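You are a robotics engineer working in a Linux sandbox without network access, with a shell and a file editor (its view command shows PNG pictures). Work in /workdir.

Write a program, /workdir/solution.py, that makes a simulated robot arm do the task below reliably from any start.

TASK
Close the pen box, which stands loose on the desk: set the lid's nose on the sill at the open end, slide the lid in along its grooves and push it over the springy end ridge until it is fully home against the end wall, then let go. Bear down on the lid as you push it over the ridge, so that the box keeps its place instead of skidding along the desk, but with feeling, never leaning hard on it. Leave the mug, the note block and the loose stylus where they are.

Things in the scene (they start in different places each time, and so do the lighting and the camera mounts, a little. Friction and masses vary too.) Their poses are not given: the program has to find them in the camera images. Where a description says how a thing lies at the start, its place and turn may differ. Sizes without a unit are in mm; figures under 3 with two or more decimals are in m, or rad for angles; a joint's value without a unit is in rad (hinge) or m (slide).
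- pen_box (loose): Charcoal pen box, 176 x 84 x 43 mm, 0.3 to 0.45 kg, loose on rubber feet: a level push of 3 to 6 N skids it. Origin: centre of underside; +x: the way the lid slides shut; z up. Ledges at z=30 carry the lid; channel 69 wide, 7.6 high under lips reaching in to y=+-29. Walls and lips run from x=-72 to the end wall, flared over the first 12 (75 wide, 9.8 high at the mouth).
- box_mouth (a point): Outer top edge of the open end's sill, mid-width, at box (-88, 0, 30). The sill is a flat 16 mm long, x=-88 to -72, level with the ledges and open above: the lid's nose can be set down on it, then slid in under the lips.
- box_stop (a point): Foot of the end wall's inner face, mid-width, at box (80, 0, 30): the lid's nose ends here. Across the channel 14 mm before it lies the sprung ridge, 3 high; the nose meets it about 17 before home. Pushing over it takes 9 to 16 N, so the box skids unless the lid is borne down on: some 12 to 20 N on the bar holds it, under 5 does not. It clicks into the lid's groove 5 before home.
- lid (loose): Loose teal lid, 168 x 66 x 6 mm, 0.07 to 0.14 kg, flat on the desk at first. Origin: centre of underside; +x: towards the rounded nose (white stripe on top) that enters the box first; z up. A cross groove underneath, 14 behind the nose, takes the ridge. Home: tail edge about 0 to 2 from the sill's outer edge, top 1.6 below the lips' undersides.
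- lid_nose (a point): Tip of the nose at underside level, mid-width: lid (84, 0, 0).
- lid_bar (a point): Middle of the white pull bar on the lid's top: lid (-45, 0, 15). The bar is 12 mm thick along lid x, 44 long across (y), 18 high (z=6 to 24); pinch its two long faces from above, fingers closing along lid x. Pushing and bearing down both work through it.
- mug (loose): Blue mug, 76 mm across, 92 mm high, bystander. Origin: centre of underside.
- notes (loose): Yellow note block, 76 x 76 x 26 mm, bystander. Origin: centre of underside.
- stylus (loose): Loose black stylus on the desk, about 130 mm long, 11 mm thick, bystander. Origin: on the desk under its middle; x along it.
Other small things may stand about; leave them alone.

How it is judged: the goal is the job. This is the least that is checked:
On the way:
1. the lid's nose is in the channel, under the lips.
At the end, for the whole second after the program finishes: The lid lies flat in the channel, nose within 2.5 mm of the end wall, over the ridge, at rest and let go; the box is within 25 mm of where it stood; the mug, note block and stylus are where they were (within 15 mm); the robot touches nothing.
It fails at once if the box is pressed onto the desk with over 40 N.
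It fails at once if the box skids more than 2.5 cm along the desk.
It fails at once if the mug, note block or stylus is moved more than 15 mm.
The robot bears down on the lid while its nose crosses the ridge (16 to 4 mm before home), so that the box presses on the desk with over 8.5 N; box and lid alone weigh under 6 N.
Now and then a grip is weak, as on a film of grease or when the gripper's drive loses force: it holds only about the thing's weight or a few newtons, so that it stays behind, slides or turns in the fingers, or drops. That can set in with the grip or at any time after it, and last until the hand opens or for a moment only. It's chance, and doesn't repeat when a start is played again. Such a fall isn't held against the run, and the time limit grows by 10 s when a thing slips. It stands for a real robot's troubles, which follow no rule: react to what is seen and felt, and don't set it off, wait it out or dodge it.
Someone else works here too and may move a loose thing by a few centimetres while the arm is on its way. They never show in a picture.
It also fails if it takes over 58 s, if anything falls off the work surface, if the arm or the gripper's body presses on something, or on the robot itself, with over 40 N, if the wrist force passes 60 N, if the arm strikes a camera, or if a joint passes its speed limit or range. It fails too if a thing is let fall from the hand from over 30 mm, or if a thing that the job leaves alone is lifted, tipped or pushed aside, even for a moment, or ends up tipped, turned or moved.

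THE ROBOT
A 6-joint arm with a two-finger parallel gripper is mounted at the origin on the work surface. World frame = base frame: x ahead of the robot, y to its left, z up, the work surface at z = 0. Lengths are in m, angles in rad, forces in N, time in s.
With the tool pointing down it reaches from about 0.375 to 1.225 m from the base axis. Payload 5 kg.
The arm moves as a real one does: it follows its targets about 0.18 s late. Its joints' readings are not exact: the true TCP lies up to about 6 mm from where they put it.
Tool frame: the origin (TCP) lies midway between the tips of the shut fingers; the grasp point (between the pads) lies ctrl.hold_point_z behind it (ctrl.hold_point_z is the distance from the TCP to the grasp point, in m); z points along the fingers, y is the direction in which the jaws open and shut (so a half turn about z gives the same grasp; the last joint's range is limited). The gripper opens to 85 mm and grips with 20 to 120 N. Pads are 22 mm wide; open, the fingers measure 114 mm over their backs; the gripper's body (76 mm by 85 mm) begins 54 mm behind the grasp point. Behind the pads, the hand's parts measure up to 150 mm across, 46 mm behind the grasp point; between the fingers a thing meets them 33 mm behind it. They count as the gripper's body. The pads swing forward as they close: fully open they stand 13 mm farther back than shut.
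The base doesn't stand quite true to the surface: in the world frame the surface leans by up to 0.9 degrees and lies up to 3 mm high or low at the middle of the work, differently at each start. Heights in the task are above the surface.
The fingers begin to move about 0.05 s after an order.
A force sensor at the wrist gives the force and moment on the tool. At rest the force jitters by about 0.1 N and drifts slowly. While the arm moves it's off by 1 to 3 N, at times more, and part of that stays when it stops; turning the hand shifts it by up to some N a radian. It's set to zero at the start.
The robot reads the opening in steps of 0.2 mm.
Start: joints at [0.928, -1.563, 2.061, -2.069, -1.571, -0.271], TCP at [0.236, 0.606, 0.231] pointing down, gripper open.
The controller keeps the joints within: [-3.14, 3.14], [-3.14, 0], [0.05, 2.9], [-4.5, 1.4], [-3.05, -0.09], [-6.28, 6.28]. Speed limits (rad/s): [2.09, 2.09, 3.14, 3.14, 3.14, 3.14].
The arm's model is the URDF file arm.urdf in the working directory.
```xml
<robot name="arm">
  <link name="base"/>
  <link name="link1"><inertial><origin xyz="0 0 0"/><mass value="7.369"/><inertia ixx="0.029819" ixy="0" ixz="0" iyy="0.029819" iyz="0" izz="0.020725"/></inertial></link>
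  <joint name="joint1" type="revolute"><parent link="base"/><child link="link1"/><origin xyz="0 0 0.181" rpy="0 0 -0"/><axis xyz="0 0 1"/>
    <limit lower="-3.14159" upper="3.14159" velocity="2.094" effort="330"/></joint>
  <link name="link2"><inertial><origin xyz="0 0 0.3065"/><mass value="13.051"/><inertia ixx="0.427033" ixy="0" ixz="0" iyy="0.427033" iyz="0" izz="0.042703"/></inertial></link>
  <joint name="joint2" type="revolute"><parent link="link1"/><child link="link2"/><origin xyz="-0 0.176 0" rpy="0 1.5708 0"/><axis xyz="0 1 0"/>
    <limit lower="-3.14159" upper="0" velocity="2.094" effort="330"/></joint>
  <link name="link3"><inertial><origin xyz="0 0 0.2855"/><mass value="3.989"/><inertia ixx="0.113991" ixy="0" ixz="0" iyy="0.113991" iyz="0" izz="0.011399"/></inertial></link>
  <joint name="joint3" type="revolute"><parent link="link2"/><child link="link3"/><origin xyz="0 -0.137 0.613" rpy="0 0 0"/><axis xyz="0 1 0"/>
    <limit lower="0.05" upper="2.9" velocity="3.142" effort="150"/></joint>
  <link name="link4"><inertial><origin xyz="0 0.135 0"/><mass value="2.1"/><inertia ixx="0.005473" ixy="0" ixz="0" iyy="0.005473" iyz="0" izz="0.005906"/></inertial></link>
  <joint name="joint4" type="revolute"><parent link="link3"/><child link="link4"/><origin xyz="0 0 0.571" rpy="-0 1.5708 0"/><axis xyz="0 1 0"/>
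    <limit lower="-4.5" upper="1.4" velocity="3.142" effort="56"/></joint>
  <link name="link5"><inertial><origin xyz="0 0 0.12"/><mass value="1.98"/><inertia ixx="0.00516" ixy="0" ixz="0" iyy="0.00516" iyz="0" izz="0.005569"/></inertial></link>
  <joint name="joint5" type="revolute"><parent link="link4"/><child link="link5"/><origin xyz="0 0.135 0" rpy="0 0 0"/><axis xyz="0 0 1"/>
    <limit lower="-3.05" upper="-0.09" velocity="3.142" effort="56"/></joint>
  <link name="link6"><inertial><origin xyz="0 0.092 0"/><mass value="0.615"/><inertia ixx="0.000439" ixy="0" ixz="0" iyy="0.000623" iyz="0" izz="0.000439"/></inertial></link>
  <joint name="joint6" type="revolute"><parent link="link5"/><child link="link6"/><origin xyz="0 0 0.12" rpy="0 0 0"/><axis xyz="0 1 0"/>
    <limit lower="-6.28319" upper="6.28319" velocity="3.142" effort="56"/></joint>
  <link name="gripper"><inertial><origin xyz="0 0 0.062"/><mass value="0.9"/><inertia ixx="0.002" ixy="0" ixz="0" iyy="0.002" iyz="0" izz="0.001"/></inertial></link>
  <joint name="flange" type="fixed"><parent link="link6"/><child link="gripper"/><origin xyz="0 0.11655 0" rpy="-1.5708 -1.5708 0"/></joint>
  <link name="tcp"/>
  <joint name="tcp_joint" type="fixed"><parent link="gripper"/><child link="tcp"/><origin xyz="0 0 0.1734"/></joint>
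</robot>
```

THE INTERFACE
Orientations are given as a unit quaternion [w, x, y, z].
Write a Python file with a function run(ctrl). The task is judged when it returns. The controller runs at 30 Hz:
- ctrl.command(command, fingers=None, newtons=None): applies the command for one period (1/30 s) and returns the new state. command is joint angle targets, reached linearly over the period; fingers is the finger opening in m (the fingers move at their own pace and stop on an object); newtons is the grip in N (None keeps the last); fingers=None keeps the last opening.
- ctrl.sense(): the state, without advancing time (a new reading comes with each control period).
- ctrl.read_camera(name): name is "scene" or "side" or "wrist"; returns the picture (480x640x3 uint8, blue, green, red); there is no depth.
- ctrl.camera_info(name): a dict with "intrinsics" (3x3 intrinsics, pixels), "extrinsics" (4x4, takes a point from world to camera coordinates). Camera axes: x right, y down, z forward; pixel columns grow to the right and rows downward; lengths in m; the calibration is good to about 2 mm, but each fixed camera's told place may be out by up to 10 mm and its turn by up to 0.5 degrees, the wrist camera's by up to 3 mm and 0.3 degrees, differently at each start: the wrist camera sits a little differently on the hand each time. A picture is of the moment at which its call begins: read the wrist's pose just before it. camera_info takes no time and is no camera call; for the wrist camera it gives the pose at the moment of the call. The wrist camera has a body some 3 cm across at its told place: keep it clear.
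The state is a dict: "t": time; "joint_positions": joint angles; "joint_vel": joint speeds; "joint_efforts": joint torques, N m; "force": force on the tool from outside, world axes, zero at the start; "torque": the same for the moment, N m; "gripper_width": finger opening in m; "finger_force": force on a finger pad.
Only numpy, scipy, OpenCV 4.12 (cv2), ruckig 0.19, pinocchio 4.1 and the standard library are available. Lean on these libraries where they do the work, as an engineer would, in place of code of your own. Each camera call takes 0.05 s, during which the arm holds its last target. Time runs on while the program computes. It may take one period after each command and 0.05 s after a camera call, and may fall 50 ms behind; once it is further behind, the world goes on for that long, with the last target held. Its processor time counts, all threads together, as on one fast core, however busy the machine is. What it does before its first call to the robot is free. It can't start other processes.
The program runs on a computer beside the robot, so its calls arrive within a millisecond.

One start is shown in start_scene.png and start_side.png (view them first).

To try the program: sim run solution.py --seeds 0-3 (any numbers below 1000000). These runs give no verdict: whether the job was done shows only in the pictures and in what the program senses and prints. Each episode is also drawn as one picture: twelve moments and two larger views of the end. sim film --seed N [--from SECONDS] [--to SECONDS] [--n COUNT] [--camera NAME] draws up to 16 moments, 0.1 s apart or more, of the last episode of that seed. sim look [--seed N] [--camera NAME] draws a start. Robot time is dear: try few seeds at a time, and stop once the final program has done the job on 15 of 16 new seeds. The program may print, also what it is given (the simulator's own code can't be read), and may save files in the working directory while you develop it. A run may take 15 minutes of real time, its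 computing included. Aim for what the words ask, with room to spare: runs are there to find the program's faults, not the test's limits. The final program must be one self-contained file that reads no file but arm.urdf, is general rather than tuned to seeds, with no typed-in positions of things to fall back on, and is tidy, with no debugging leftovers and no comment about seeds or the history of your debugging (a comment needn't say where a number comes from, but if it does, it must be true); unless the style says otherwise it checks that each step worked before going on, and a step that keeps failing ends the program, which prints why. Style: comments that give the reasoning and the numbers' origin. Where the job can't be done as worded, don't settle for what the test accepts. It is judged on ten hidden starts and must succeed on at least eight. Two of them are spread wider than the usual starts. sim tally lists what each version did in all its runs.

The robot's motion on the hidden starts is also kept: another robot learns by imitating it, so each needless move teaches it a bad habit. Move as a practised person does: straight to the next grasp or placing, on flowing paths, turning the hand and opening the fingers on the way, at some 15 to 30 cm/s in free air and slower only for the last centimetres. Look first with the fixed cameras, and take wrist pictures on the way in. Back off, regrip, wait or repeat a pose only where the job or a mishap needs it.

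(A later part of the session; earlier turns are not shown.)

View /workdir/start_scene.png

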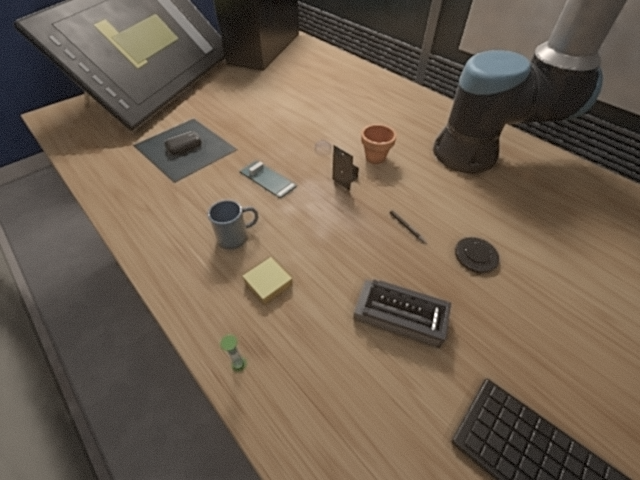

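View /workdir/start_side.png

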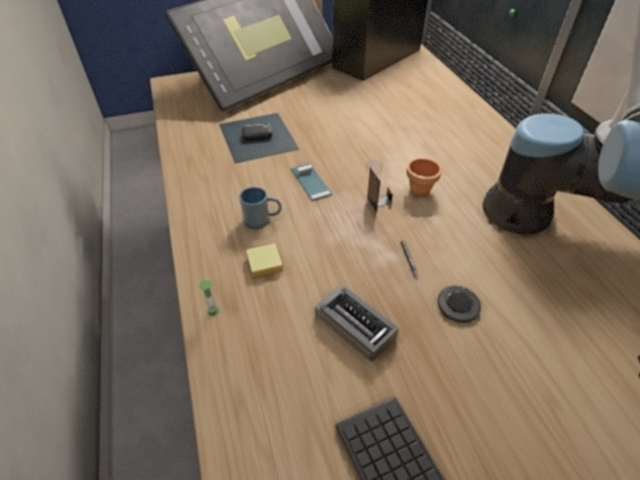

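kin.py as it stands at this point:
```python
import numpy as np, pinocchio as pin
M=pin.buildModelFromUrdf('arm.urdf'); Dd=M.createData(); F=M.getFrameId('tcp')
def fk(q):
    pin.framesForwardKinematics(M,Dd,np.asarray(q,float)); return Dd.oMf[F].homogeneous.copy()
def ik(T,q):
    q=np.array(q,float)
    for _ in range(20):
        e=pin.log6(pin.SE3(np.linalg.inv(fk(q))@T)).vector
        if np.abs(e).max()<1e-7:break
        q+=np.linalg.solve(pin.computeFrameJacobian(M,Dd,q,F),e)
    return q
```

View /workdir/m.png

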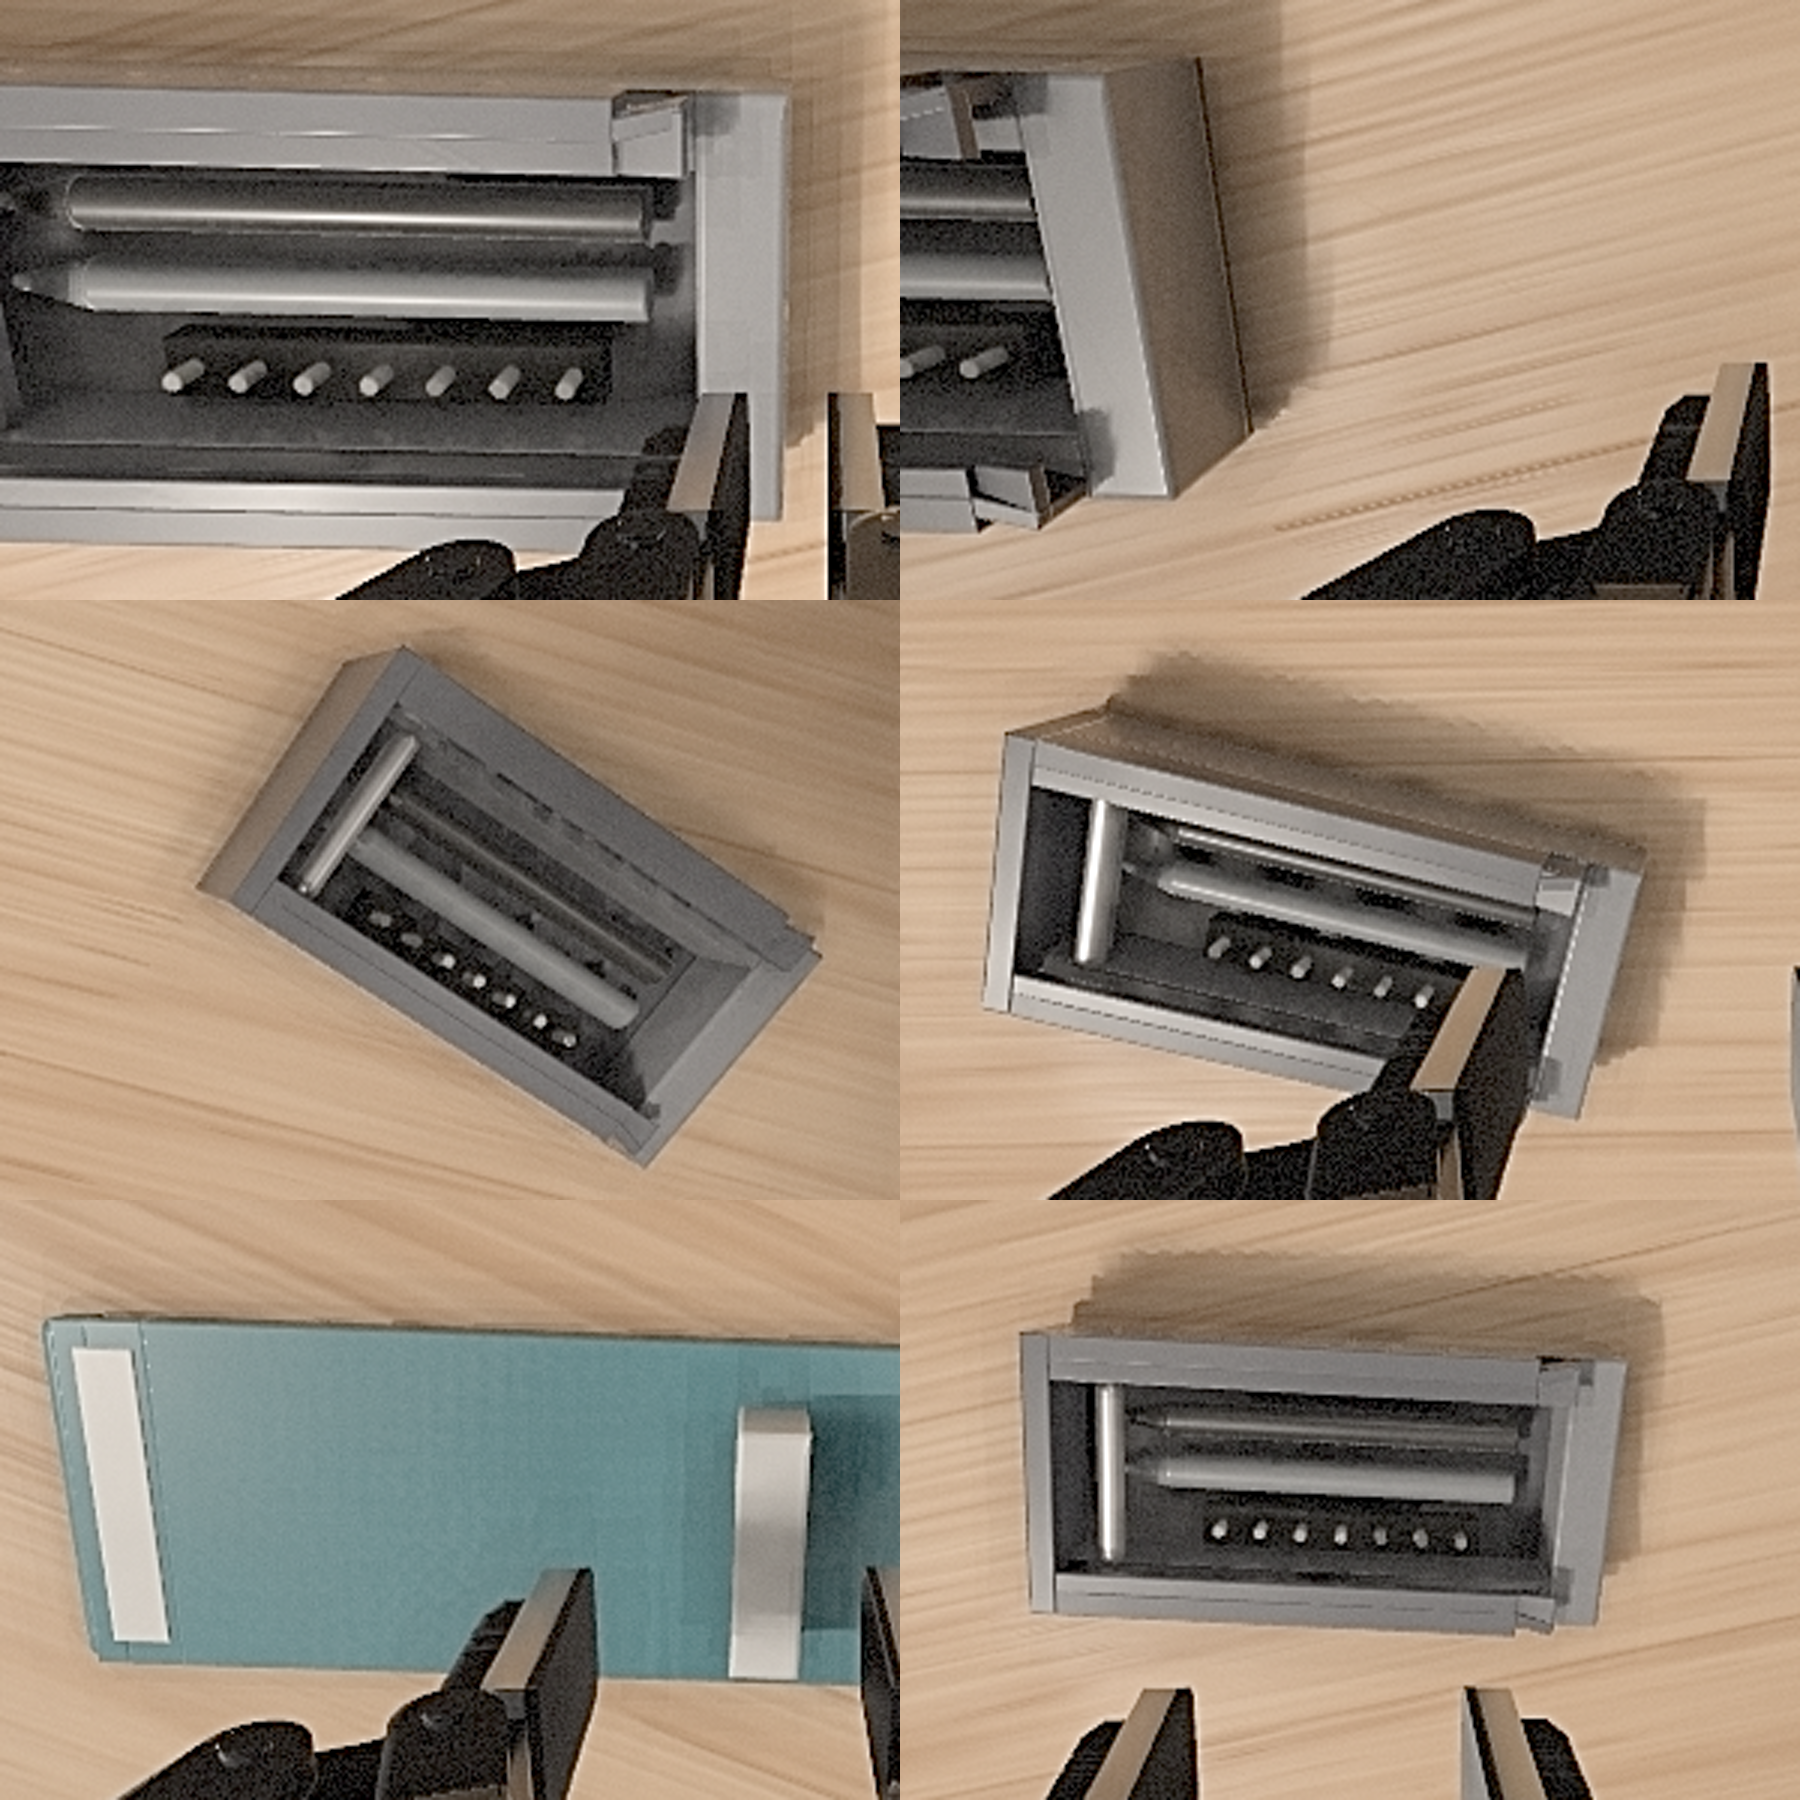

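```bash
cd /workdir; cat > v_vision.py <<'E'
import cv2
import numpy as np
import pinocchio as pin
from ruckig import InputParameter, Ruckig, Synchronization, Trajectory
from scipy.interpolate import BPoly

cv2.setNumThreads(1)            # all threads' time counts, so more threads only add overhead
inv, norm = np.linalg.inv, np.linalg.norm
MM, DEG = 1e-3, np.pi / 180


def frame(xyz=(0, 0, 0), rpy=(0, 0, 0)):
    return pin.SE3(pin.rpy.rpyToMatrix(*map(float, rpy)), np.array(xyz, float)).homogeneous


def twist(T):
    return pin.log6(pin.SE3(T)).vector


def untwist(d):
    return pin.exp6(np.asarray(d, float)).homogeneous


def apply(T, points):
    return np.asarray(points) @ T[:3, :3].T + T[:3, 3]


def heading(T):
    return np.arctan2(T[1, 0], T[0, 0])


def spread(mm, deg):
    """Covariance of a pose from its standard deviations along and about its own axes."""
    return np.diag(np.r_[np.ones(3) * mm * MM, np.ones(3) * deg * DEG] ** 2)


# ---------------------------------------------------------------- vision

# What changes on crossing an edge outwards: grey to wood, teal to anything, light to dark, dark to light.
GREY, TEAL, LIGHT, DARK = range(4)


class Outline:
    """A thing's straight edges, cut into short pieces that are each looked for on their own."""

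    def __init__(self, edges, piece):
        rows = []
        for a, b, out, kind, drop in edges:
            a, b = np.array(a, float), np.array(b, float)
            n = max(1, round(norm(b - a) / piece))
            rows += [np.r_[a + (b - a) * (i + .5) / n, (b - a) / n, out, 0, kind, drop] for i in range(n)]
        rows = np.array(rows)
        self.mid, self.along, self.out = rows[:, 0:3] * MM, rows[:, 3:6] * MM, rows[:, 6:9]
        self.kind, self.drop = rows[:, 9].astype(int), rows[:, 10] * MM


def lengthwise(x0, x1, y, z, kind, sign=1, drop=0):
    return [((x0, s * y, z), (x1, s * y, z), (0, s * sign), kind, drop) for s in (-1, 1)]


def crosswise(x, y, z, sign, kind, drop=0):
    return [((x, -y, z), (x, y, z), (sign, 0), kind, drop)]


OUTLINES = {
    "box": Outline(lengthwise(-58, 86, 42, 43, GREY) + lengthwise(-58, 78, 29, 43, LIGHT, -1)
                   + crosswise(88, 40, 43, 1, GREY) + crosswise(80, 27, 43, -1, LIGHT)
                   + crosswise(-88, 40, 30, -1, GREY) + crosswise(-72, 27, 30, 1, LIGHT)
                   + lengthwise(-87, -75, 42, 30, GREY), 14),
    "lid": Outline(lengthwise(-82, 78, 33, 6, TEAL, drop=6) + crosswise(-84, 31, 6, -1, TEAL, 6)
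                   + crosswise(79, 26, 6, 1, LIGHT) + crosswise(69, 26, 6, -1, LIGHT)
                   + lengthwise(70, 78, 28, 6, LIGHT), 14),
}


class Shot:
    def __init__(self, name, image, info, hand):
        self.name, self.image, self.hand = name, image, hand
        self.K = np.array(info["intrinsics"])
        self.told = inv(np.array(info["extrinsics"]))
        self.hidden = np.zeros(image.shape[:2], np.uint8)

    def pixels(self, points):
        p = points @ self.K.T
        return p[..., :2] / np.maximum(p[..., 2:], 1e-3)

    def free(self, uv):
        h, w = self.hidden.shape
        u, v = np.round(uv[..., 0]).astype(int), np.round(uv[..., 1]).astype(int)
        return (u > 2) & (u < w - 3) & (v > 2) & (v < h - 3) & (self.hidden[v.clip(0, h - 1), u.clip(0, w - 1)] == 0)


def shares(bgr):
    """Warmth (wood 0.18, grey 0), tealness (lid 0.12, wood -0.08) and brightness."""
    total = bgr.sum(-1) + 20
    return (bgr[..., 2] - bgr[..., 0]) / total, (bgr[..., 1] - bgr[..., 2]) / total, total


def find_edges(shot, outline, T, reach, use):
    """Look up to `reach` pixels to both sides of each piece of the outline at camera-frame pose T."""
    eye = inv(T)[:3, 3]
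    ray = eye - outline.mid
    facing = (ray * outline.out).sum(1) / norm(ray, axis=1) > .45
    mid = outline.mid - np.outer(facing * outline.drop, (0, 0, 1))
    P = apply(T, mid)
    uv = shot.pixels(P)
    along = shot.pixels(apply(T, mid + outline.along / 2)) - shot.pixels(apply(T, mid - outline.along / 2))
    normal = along[:, ::-1] * (1, -1) / (norm(along, axis=1, keepdims=True) + 1e-9)
    normal *= np.sign(((shot.pixels(apply(T, mid + outline.out * MM)) - uv) * normal).sum(1, keepdims=True))
    seen = use & shot.free(uv + along / 2) & shot.free(uv - along / 2) & shot.free(uv + 3 * normal)
    if not seen.any():
        return np.zeros((0, 6)), np.zeros(0), np.zeros(0, bool), seen
    mid, P, uv, along, normal, kind = (a[seen] for a in (mid, P, uv, along, normal, outline.kind))

    steps = np.arange(-2 * reach - 3, 2 * reach + 4) / 2
    grid = (uv[:, None, None] + along[:, None, None] * np.linspace(-.42, .42, 7)[:, None, None]
            + normal[:, None, None] * steps[:, None]).astype(np.float32)
    strip = cv2.remap(shot.image, grid.reshape(-1, len(steps), 2), None, cv2.INTER_LINEAR,
                      borderMode=cv2.BORDER_REPLICATE).reshape(len(uv), 7, -1, 3).mean(1)
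    warm, teal, total = shares(strip)
    cue = np.choose(kind[:, None], [(warm / .09).clip(0, 1), -((teal + .03) / .12).clip(0, 1),
                                    -np.log(total), np.log(total)])
    rise = cue[:, 4:] - cue[:, :-4]
    at = steps[2:-2]
    best = (rise * (1 - .4 * (at / at[-1]) ** 2))[:, 1:-1].argmax(1) + 1
    rows = np.arange(len(uv))
    found = rise[rows, best] > .12
    # The cue says which edge it is; the plain colour gradient, being linear, places it without bias.
    slope = norm(strip[:, 3:-1] - strip[:, 1:-3], axis=2)
    near = np.abs(at - at[best, None]) <= 1
    best = (slope * near)[:, 1:-1].argmax(1) + 1
    a, b, c = (slope[rows, best + k] for k in (-1, 0, 1))
    offset = at[best] + .5 * (.5 * (c - a) / np.maximum(2 * b - a - c, 1e-6)).clip(-1, 1)

    f = shot.K[0, 0]
    g = np.c_[normal, -(normal * P[:, :2]).sum(1) / P[:, 2]] * f / P[:, 2:] @ T[:3, :3]
    return np.c_[g, np.cross(mid, g)], offset, found, seen


def fit(shot, outline, T0, S, reach, use=True):
    """Fit the outline, starting from camera-frame pose T0 with covariance S."""
    d, Si = np.zeros(6), inv(S)
    for r in (reach, max(2, reach // 2), 2, 2):
        J, e, found, seen = find_edges(shot, outline, T0 @ untwist(d), r, use)
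        step = np.zeros(6)
        for scale in np.geomspace(r, max(.5, r / 6), 5):
            w = found / (1 + ((e - J @ step) / scale) ** 2) ** 2 / (.8 * max(.5, r / 6)) ** 2
            info = J.T @ (J * w[:, None])
            step = np.linalg.solve(info + Si, J.T @ (w * e) - Si @ d)
        d = d + step
    res = e - J @ step
    good = found & (np.abs(res) < .8)
    fit.dbg = (seen, res, found)
    return d, info, int(good.sum()), len(good)


def top_view(shot, camera, centre, half, z, cell):
    """The picture laid onto the level plane at height z; rows run along y, columns along x."""
    plane = np.array([[cell, 0, centre[0] - half[0]], [0, cell, centre[1] - half[1]], [0, 0, z], [0, 0, 1]])
    H = shot.K @ inv(camera)[:3] @ plane
    size = tuple(int(2 * h / cell) + 1 for h in half)
    flags = cv2.WARP_INVERSE_MAP | cv2.INTER_LINEAR
    view = cv2.warpPerspective(shot.image, H, size, flags=flags).astype(np.float32)
    valid = cv2.warpPerspective(np.uint8(shot.hidden == 0) * 255, H, size, flags=flags) == 255
    return view, valid


def likeness(name, view, valid):
    warm, teal, total = shares(view)
    if name == "lid":
        like = ((teal - .01) / .04).clip(0, 1) * ((warm + teal + .06) / .03).clip(0, 1)
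    else:
        like = ((.10 - warm) / .05).clip(0, 1) * ((.05 - teal) / .03).clip(0, 1) * ((warm + .06) / .03).clip(0, 1)
    return np.where(valid, like, .3).astype(np.float32)


SLAB = {"box": (.176, .084, .036), "lid": (.168, .066, .006)}


def search(name, views, centre, half, yaws, cell):
    length, width, z = SLAB[name]
    n = int(.115 / cell)
    half = np.asarray(half) + n * cell
    like = np.mean([likeness(name, *top_view(s, cam, centre, half, z, cell)) for s, cam in views], 0)
    y, x = np.mgrid[-n:n + 1, -n:n + 1] * cell
    best = (-1,)
    for yaw in yaws:
        c, s = np.cos(yaw), np.sin(yaw)
        out = np.maximum(np.abs(x * c + y * s) - length / 2, np.abs(y * c - x * s) - width / 2)
        inner, ring = (.5 - out / cell).clip(0, 1), (out / cell - .5).clip(0, 1) * (out < .02)
        score = cv2.matchTemplate(like, np.float32(inner / inner.sum() - ring / ring.sum()), cv2.TM_CCORR)
        _, top, _, at = cv2.minMaxLoc(score)
        best = max(best, (top, *(centre - half + (np.array(at) + n) * cell), yaw))
    return best
E
cat > t1.py <<'E'
from v_vision import *
import pickle,glob,time
np.set_printoptions(precision=2,suppress=True,linewidth=150)
for k in range(12):
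    D=pickle.load(open(f'd/start{k}.pkl','rb'))
    sh=[Shot(n,*D[n],None) for n in ('scene','side')]
    for name in ('lid','box'):
        t=time.time()
        b=search(name,[(s,s.told) for s in sh],np.array([.6,0]),(.3,.5),np.arange(0,180,7.5)*DEG,.005)
        out=f'{k} {name} {np.array(b)} {time.time()-t:.3f}'
        for s in sh:
            c=search(name,[(s,s.told)],np.array(b[1:3]),(.02,.02),b[3]+np.arange(-9,10,3)*DEG,.003)
            for fl in (0,np.pi):
                T=inv(s.told)@frame((c[1],c[2],0),(0,0,c[3]+fl))
                t=time.time();d,info,g,n=fit(s,OUTLINES[name],T,spread(np.array([6,6,6]),np.array([.6,.6,3])),4)
                out+=f' | {g}/{n}'+(f' {d[:3]*1e3}' if fl==0 else '')
        print(out,f'{time.time()-t:.4f}')
E
python t1.py
```

```text
0 lid [ 0.58  0.62 -0.14  1.96] 0.022 | 32/36 [12.38  2.26 -1.63] | 28/36 | 28/36 [ 7.14  1.67 -3.76] | 27/36 0.0040
0 box [0.79 0.55 0.18 1.31] 0.017 | 58/62 [-1.05 -4.05  4.86] | 49/62 | 54/62 [-9.54  1.16 -6.6 ] | 46/62 0.0050
1 lid [ 0.55  0.54 -0.17  1.18] 0.017 | 33/36 [ 2.57  2.12 -8.78] | 25/36 | 30/36 [-3.79 -0.27 -4.62] | 24/36 0.0023
1 box [0.83 0.48 0.14 1.44] 0.012 | 62/62 [-5.4   7.49 -9.76] | 44/62 | 55/62 [-8.11 -0.68  0.5 ] | 44/62 0.0028
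2 lid [ 0.6   0.52 -0.27  1.31] 0.012 | 28/36 [-0.79 -0.65  0.28] | 26/36 | 28/36 [-4.33 -0.32  1.15] | 27/36 0.0024
2 box [0.91 0.59 0.22 1.7 ] 0.012 | 58/62 [-2.35  0.7  -5.6 ] | 45/62 | 56/62 [-3.72  1.43 -1.95] | 44/62 0.0029
3 lid [ 0.59  0.44 -0.21  1.31] 0.012 | 31/36 [ 7.48  2.43 -6.78] | 26/36 | 30/36 [-5.85 -0.15  1.44] | 27/36 0.0024
3 box [0.84 0.47 0.18 1.83] 0.013 | 54/62 [ -1.17  11.16 -11.43] | 43/62 | 47/62 [-1.08  3.11  3.6 ] | 36/62 0.0028
4 lid [ 0.53  0.54 -0.21  1.44] 0.012 | 27/36 [ 2.95 -3.05  4.77] | 14/36 | 26/36 [ 3.99 -1.12  0.71] | 22/36 0.0023
4 box [0.66 0.53 0.18 1.44] 0.012 | 61/62 [ 1.58 -6.93  6.51] | 38/62 | 56/62 [-4.29  2.52 -6.17] | 37/62 0.0028
5 lid [ 0.62  0.46 -0.21  1.44] 0.013 | 30/36 [ 5.06 -0.5  -0.55] | 24/36 | 29/36 [ 5.81  0.36 -2.33] | 26/36 0.0023
5 box [0.9  0.49 0.23 1.31] 0.012 | 51/62 [-3.12 -1.44 -1.14] | 50/62 | 57/62 [-8.86  0.5  -5.07] | 50/62 0.0029
6 lid [ 0.57  0.54 -0.17  1.44] 0.012 | 26/36 [ 8.02  3.2  -5.47] | 23/36 | 25/36 [ 4.18 -0.31 -1.84] | 25/36 0.0023
6 box [0.78 0.53 0.18 1.44] 0.012 | 54/62 [-0.39 -2.81  1.75] | 43/62 | 54/62 [-4.36  0.9  -3.7 ] | 36/62 0.0026
7 lid [ 0.58  0.51 -0.14  1.96] 0.011 | 31/36 [10.42  5.61 -5.13] | 27/36 | 28/36 [2.26 0.48 0.21] | 25/36 0.0023
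7 box [0.8  0.54 0.22 1.31] 0.012 | 50/62 [ 1.9  -0.98  3.2 ] | 36/62 | 52/62 [0.13 1.01 3.18] | 34/62 0.0027
8 lid [ 0.3   0.55 -0.28  1.57] 0.012 | 28/36 [12.74  7.79 -8.39] | 24/36 | 26/36 [10.38 -0.86 -5.3 ] | 26/36 0.0024
8 box [ 0.66  0.73 -0.33  1.44] 0.012 | 12/62 [ 0.95  2.91 -0.05] | 10/62 | 22/62 [ 1.08  5.18 -0.92] | 20/62 0.0027
9 lid [ 0.55  0.58 -0.17  2.09] 0.012 | 33/36 [13.58  7.15 -5.73] | 28/36 | 30/36 [-8.66  1.19 -1.35] | 21/36 0.0022
9 box [0.78 0.51 0.16 1.83] 0.012 | 60/62 [-3.65  0.22 -5.28] | 45/62 | 59/62 [-7.25  2.03 -5.75] | 46/62 0.0027
10 lid [ 0.33  0.51 -0.27  1.83] 0.012 | 31/36 [ 9.71  6.22 -8.24] | 23/36 | 26/36 [ 9.01 -0.89 -6.44] | 23/36 0.0024
10 box [ 0.6   0.63 -0.46  0.  ] 0.013 | 16/62 [ 7.85  5.14 -4.83] | 16/62 | 17/62 [ 8.94  4.91 -6.68] | 16/62 0.0028
11 lid [ 0.41  0.47 -0.17  1.57] 0.012 | 24/36 [11.04  3.53 -6.17] | 25/36 | 32/36 [11.88  4.39 -5.98] | 27/36 0.0023
11 box [0.7  0.47 0.17 1.18] 0.012 | 60/62 [-5.66  2.75 -8.22] | 45/62 | 57/62 [-5.56 -0.62 -7.01] | 35/62 0.0028
```

```bash
cd /workdir; cat > t2.py <<'E'
from v_vision import *
import pickle
np.set_printoptions(precision=3,suppress=True,linewidth=170)
B={8:(.48,.23),10:(.59,.11)}
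for k in range(12):
    D=pickle.load(open(f'd/start{k}.pkl','rb'))
    sh=[Shot(n,*D[n],None) for n in ('scene','side')]
    o=f'{k}'
    for s in sh:
        v,ok=top_view(s,s.told,(.6,0),(.25,.4),0,.01);o+=f' | wood {np.median(v[ok],0)} {np.array(shares(np.median(v[ok],0))[:2])}'
        for name in('lid','box'):
            b=search(name,[(s,s.told) for s in sh],np.array(B.get(k,(.55,.2))) if name=='box' else np.array([.55,-.2]),(.02,.02) if name=='box' and k in B else (.1,.1),np.arange(0,180,7.5)*DEG,.005)
            v,ok=top_view(s,s.told,b[1:3],(.02,.03),SLAB[name][2],.002);o+=f' {name} {np.array(shares(np.median(v[ok],0))[:2])}'
    print(o)
E
python t2.py
cat > dbg.py <<'E'
from v_vision import *
def draw(s,ol,T,k=3,size=(300,200),dbg=None):
    uv=s.pixels(apply(T,ol.mid));c=np.clip(uv,0,(640,480));c=(c.min(0)+c.max(0))/2
    x=int(np.clip(c[0]-size[0]/2,0,640-size[0]));y=int(np.clip(c[1]-size[1]/2,0,480-size[1]))
    im=s.image.copy();im[s.hidden>0]//=2
    im=cv2.resize(im[y:y+size[1],x:x+size[0]],None,fx=k,fy=k,interpolation=cv2.INTER_CUBIC)
    seen,res,found=dbg or fit.dbg
    a=s.pixels(apply(T,ol.mid-ol.along*.3))[seen];b=s.pixels(apply(T,ol.mid+ol.along*.3))[seen]
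    for p,q,r,f in zip(a,b,res,found):
        P=lambda p:tuple(np.int32(((p-(x,y)+.5)*k-.5)*16).tolist())
        cv2.line(im,P(p),P(q),(0,255,0) if f and abs(r)<.8 else (0,0,255) if f else (255,0,255),1,cv2.LINE_AA,4)
    return im
E
cat > t3.py <<'E'
from dbg import *
import pickle
np.set_printoptions(precision=1,suppress=True,linewidth=220)
l,p=pickle.load(open('d/s1.pkl','rb'));ims=[]
for name,idx,c0,yw in [('box',[1,2,4,5,10,11],(.555,.18),1.31),('lid',[5,6,7,9],(.62,-.14),1.96)]:
  T0=None
  for i in idx:
    s=Shot('wrist',p[i][0],p[i][1],None)
    cv2.fillPoly(s.hidden,[np.array([(0,420),(130,340),(200,330),(235,288),(372,288),(400,330),(470,340),(640,430),(640,480),(0,480)])],1)
    if T0 is None or i not in(10,11):
        c=search(name,[(s,s.told)],np.array(c0),(.03,.03),yw+np.arange(-9,10,3)*DEG,.003);T0=frame((c[1],c[2],0),(0,0,c[3]))
    d,info,g,n=fit(s,OUTLINES[name],inv(s.told)@T0,spread(np.array([6,6,4]),np.array([.6,.6,3])),6)
    T=T0@untwist(d);T0=T;print(name,i,g,n,T[:3,3]*1e3,pin.rpy.matrixToRpy(T[:3,:3])/DEG);print('   ',fit.dbg[1])
    ims.append(draw(s,OUTLINES[name],inv(s.told)@T,2,(330,200)))
ims+=[ims[0]*0]*2
cv2.imwrite('m.png',np.vstack([np.hstack(ims[i:i+3]) for i in range(0,12,3)]))
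E
python t3.py
```

View /workdir/m.png

```text
0 | wood [107. 132. 162.] [ 0.131 -0.071] lid [-0.06  0.06] box [ 0.066 -0.039] | wood [120. 149. 187.] [ 0.141 -0.08 ] lid [-0.12   0.106] box [ 0.015 -0.01 ]
1 | wood [103. 132. 161.] [ 0.139 -0.07 ] lid [-0.097  0.094] box [ 0.024 -0.014] | wood [109. 143. 172.] [ 0.142 -0.065] lid [-0.129  0.119] box [0.009 0.   ]
2 | wood [ 98. 126. 152.] [ 0.136 -0.066] lid [-0.101  0.097] box [ 0.019 -0.009] | wood [118. 153. 183.] [ 0.137 -0.063] lid [-0.129  0.112] box [ 0.013 -0.007]
3 | wood [101. 130. 157.] [ 0.137 -0.066] lid [-0.107  0.107] box [ 0.024 -0.014] | wood [120. 153. 183.] [ 0.132 -0.063] lid [-0.135  0.118] box [ 0.008 -0.004]
4 | wood [105. 131. 160.] [ 0.132 -0.07 ] lid [-0.053  0.059] box [ 0.066 -0.033] | wood [125. 158. 192.] [ 0.135 -0.069] lid [-0.074  0.074] box [ 0.06  -0.034]
5 | wood [113. 142. 168.] [ 0.124 -0.059] lid [-0.101  0.094] box [ 0.021 -0.014] | wood [138. 173. 202.] [ 0.12  -0.054] lid [-0.121  0.106] box [ 0.009 -0.004]
6 | wood [101. 126. 153.] [ 0.13  -0.068] lid [-0.062  0.065] box [ 0.079 -0.039] | wood [120. 150. 183.] [ 0.133 -0.07 ] lid [-0.12   0.106] box [ 0.011 -0.011]
7 | wood [100. 129. 159.] [ 0.145 -0.074] lid [-0.071  0.075] box [ 0.037 -0.016] | wood [108. 140. 171.] [ 0.144 -0.071] lid [-0.078  0.075] box [ 0.034 -0.017]
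8 | wood [111. 136. 165.] [ 0.125 -0.067] lid [-0.023  0.031] box [ 0.072 -0.042] | wood [123. 153. 184.] [ 0.127 -0.065] lid [-0.045  0.051] box [ 0.077 -0.038]
9 | wood [109. 136. 170.] [ 0.14  -0.078] lid [-0.097  0.091] box [ 0.027 -0.016] | wood [128. 162. 200.] [ 0.141 -0.075] lid [-0.072  0.069] box [ 0.057 -0.034]
10 | wood [ 98.  125.  154.5] [ 0.142 -0.074] lid [-0.037  0.044] box [ 0.093 -0.049] | wood [103. 134. 163.] [ 0.143 -0.069] lid [-0.027  0.037] box [ 0.1   -0.055]
11 | wood [108. 135. 168.] [ 0.139 -0.077] lid [-0.066  0.063] box [ 0.032 -0.024] | wood [130. 164. 200.] [ 0.136 -0.07 ] lid [-0.035  0.042] box [ 0.079 -0.045]
box 1 57 62 [560.  171.8   4.1] [-0.  -0.5 73.2]
    [-0.  -0.  -0.1 -0.1 -0.1 -0.1 -0.1 -1.5 -1.2 -1.2  0.   0.   0.   0.2  0.2  0.   0.  -0.  -0.  -0.  -0.5 -0.2 -0.2 -0.2 -0.4 -0.2 -0.1 -0.  -0.1  2.  -0.1 -0.2 -0.1  0.1 -0.  -0.1  0.1  0.   0.  -0.   0.1  0.   0.1
  0.   0.1  0.   0.1  0.1  0.1  0.1 -0.1 -0.2 -0.2 -0.2 -0.1 -0.1 -0.7 -0.6 -0.6 -0.8 -0.  -2.1]
box 2 58 62 [560.4 173.5   2.7] [-0.  -0.1 73.1]
    [-0.3 -0.2 -0.5 -0.4 -0.2 -0.1 -0.5 -0.2 -0.1 -0.7 -0.2 -0.1 -0.1 -0.1 -0.1 -0.  -0.   0.   0.  -1.3 -0.1 -0.4 -0.2 -0.2 -0.4 -0.2 -0.3 -0.4 -0.3 -0.4  0.2 -0.1  0.1 -0.2  0.  -0.1 -0.  -0.  -0.3 -0.1 -0.   0.  -1.
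  0.1 -0.8 -0.9 -0.1 -0.4 -0.4 -0.5  0.   0.1 -0.1 -0.1  0.  -0.4 -0.7 -0.8 -0.7 -0.8 -0.7  0.4]
box 4 57 62 [559.9 173.5   1.9] [ 0.4 -0.4 73. ]
    [-0.2 -0.3 -0.2 -0.2 -0.1 -0.1 -0.  -0.  -0.  -0.4 -0.5  0.   0.   0.  -0.  -0.  -0.  -0.  -0.   0.5 -0.5 -0.6 -0.5 -0.5 -0.4 -0.4 -0.5 -0.5 -0.5 -0.4 -0.  -0.   0.  -0.1 -0.1 -0.1 -0.1 -0.2 -0.1 -0.1 -0.2  0.8 -0.2
 -0.2  0.  -0.2 -1.  -1.3 -1.2 -1.3  0.1 -0.1 -0.2 -0.2 -0.4 -0.7 -0.5 -0.5 -0.5 -0.5 -0.3  0. ]
box 5 40 46 [560.6 174.4   2.6] [ 0.8 -0.  73.2]
    [-0.  -0.1 -0.1 -0.1 -0.1 -0.1 -0.2 -0.1 -0.3 -0.1  0.4  0.4 -0.8 -0.8  0.6 -0.9 -0.3 -0.3 -0.4 -0.4 -0.4 -0.4 -0.4 -0.4 -0.5 -0.4 -0.  -0.  -0.1 -0.1 -0.  -0.1 -0.1 -0.1  0.  -0.  -0.1 -0.   0.1 -1.5 -1.5 -1.5 -1.4
 -0.2 -0.5 -0.5]
box 10 12 12 [562.2 178.4  -2. ] [ 0.9  0.4 73.1]
    [-0.1 -0.  -0.2 -0.2 -0.2 -0.1 -0.1 -0.3 -0.2 -0.4  0.   0. ]
box 11 29 33 [560.3 174.7   2. ] [ 1.6 -0.2 73.2]
    [-0.1 -0.3 -0.2 -0.1 -0.1 -0.1 -0.  -0.1 -1.4  0.   0.   0.  -0.7 -0.5 -0.7 -0.9 -0.6 -0.8 -0.8 -0.6 -0.1  0.  -0.1 -0.  -0.1  0.  -0.3 -0.  -0.4 -0.9 -0.6 -0.5 -0.2]
lid 5 33 36 [ 614.6 -141.5    0.9] [  0.7  -1.1 110.6]
    [ 0.1  1.9  0.1  0.2  0.1  2.   0.1  0.1  0.1  0.1 -0.3  0.3 -2.   0.1  0.2  0.1  0.1  0.1  0.   0.  -0.  -0.1 -0.  -0.  -0.1 -0.2  0.1  0.1  0.1  0.1  0.2  0.3  0.3  0.3  0.1  0.3]
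lid 6 21 25 [ 615.8 -140.2   -1.5] [  0.8   0.1 110.9]
    [ 0.3  0.2  0.1  0.1  0.1  2.   0.1  1.9  1.9  0.  -0.2  0.4  0.4  0.5  0.6 -0.2 -0.2 -0.9  0.1  0.1  0.1  0.4  0.4  0.4  0.1]
lid 7 31 36 [ 616.9 -139.4   -0.4] [  1.   -0.  110.9]
    [ 0.1  1.6  2.   0.2  1.7  2.   0.4  2.   0.4  0.5  0.2 -0.   0.1  0.   0.2  0.1  0.4  0.1  0.4  0.2  0.4  0.2 -0.1 -0.3 -0.2 -0.5  0.1  0.   0.  -0.   0.4  0.3  0.4  0.5  0.6  0.3]
lid 9 26 26 [ 618.  -139.2    0.1] [  1.   -0.6 110.9]
    [-0.2 -0.2 -0.1  0.1  0.   0.2  0.2  0.2  0.1  0.3  0.1  0.5  0.6  0.4 -0.2 -0.5  0.1  0.1  0.1 -0.   0.1  0.3  0.4  0.5  0.1  0.6]
```

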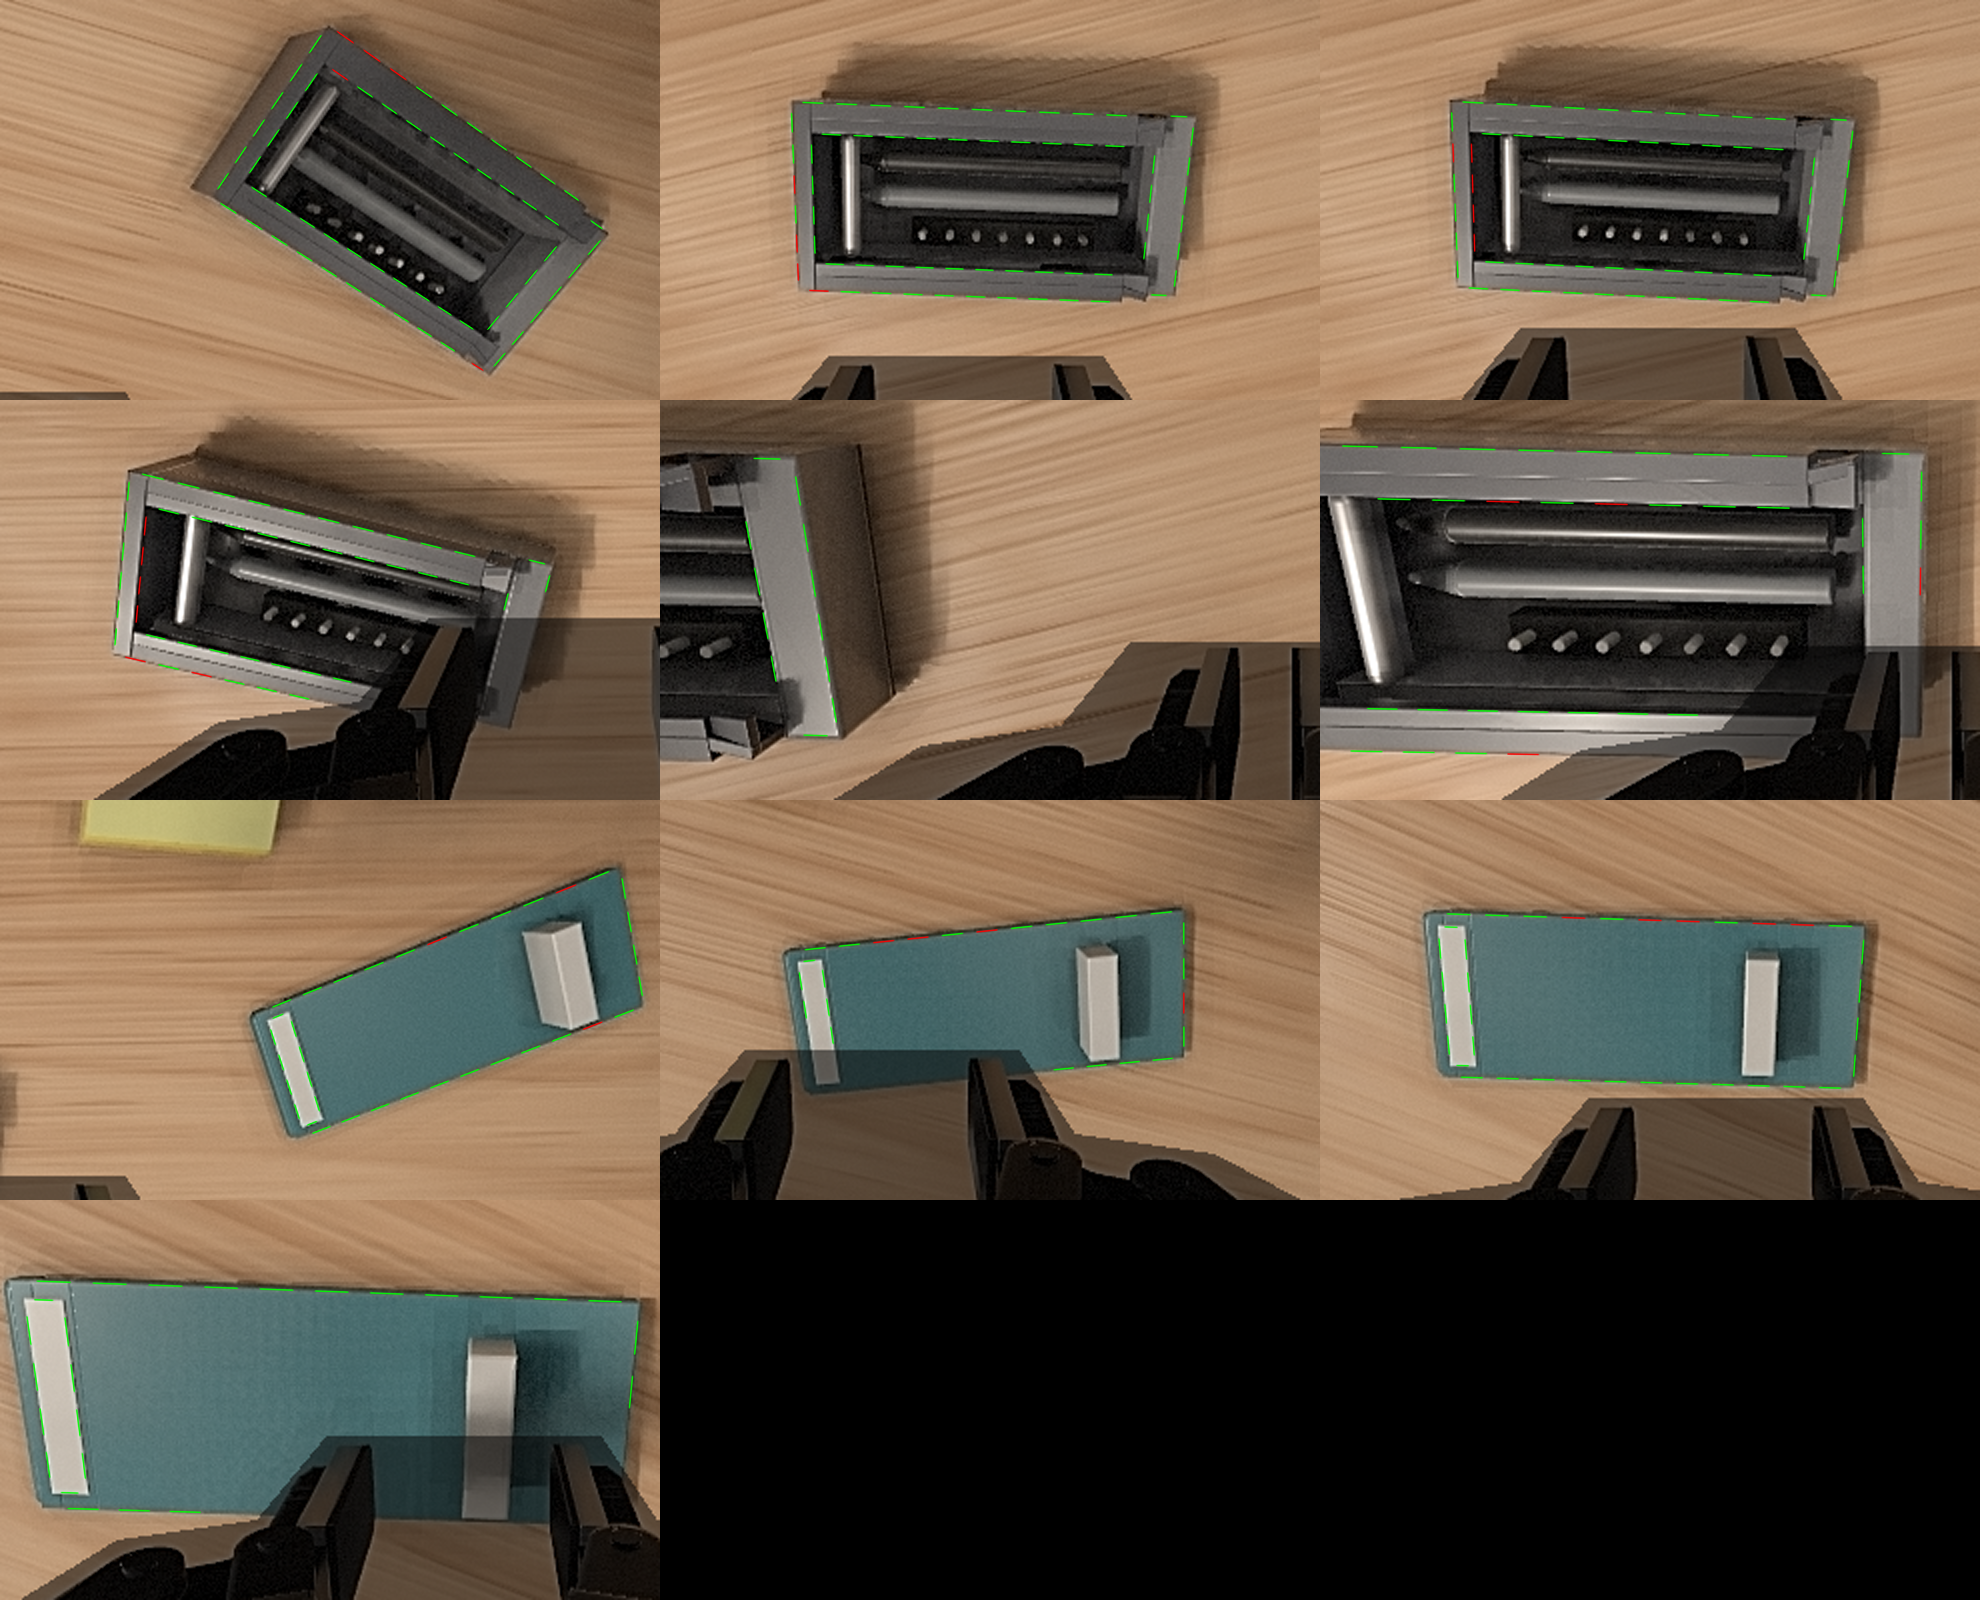

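```bash
cd /workdir; cat > t4.py <<'E'
from v_vision import *
from kin import fk
import pickle
ims=[]
for k in range(6):
    D=pickle.load(open(f'd/start{k}.pkl','rb'));s=Shot('wrist',*D['wrist'],None)
    T=inv(s.told)@fk(D['s']['joint_positions'])
    r=[]
    for sg,x0 in((-1,140),(1,385)):
        im=cv2.resize((255*(s.image[290:370,x0:x0+80]/255)**.6).astype('u1'),None,fx=6,fy=6,interpolation=cv2.INTER_CUBIC)
        P=np.array([(-11,42.7,-13),(11,42.7,-13),(11,49,-13),(11,49,-30),(11,42.7,-30),(11,42.7,-13)])*(1,sg,1)*MM
        uv=(s.pixels(apply(T,P))-(x0,290)+.5)*6-.5
        cv2.polylines(im,[np.int32(uv)],False,(0,255,0));r.append(im)
    ims.append(np.hstack(r))
cv2.imwrite('m.png',np.vstack([np.hstack(ims[i:i+2]) for i in range(0,6,2)]))
E
python t4.py
```

View /workdir/m.png

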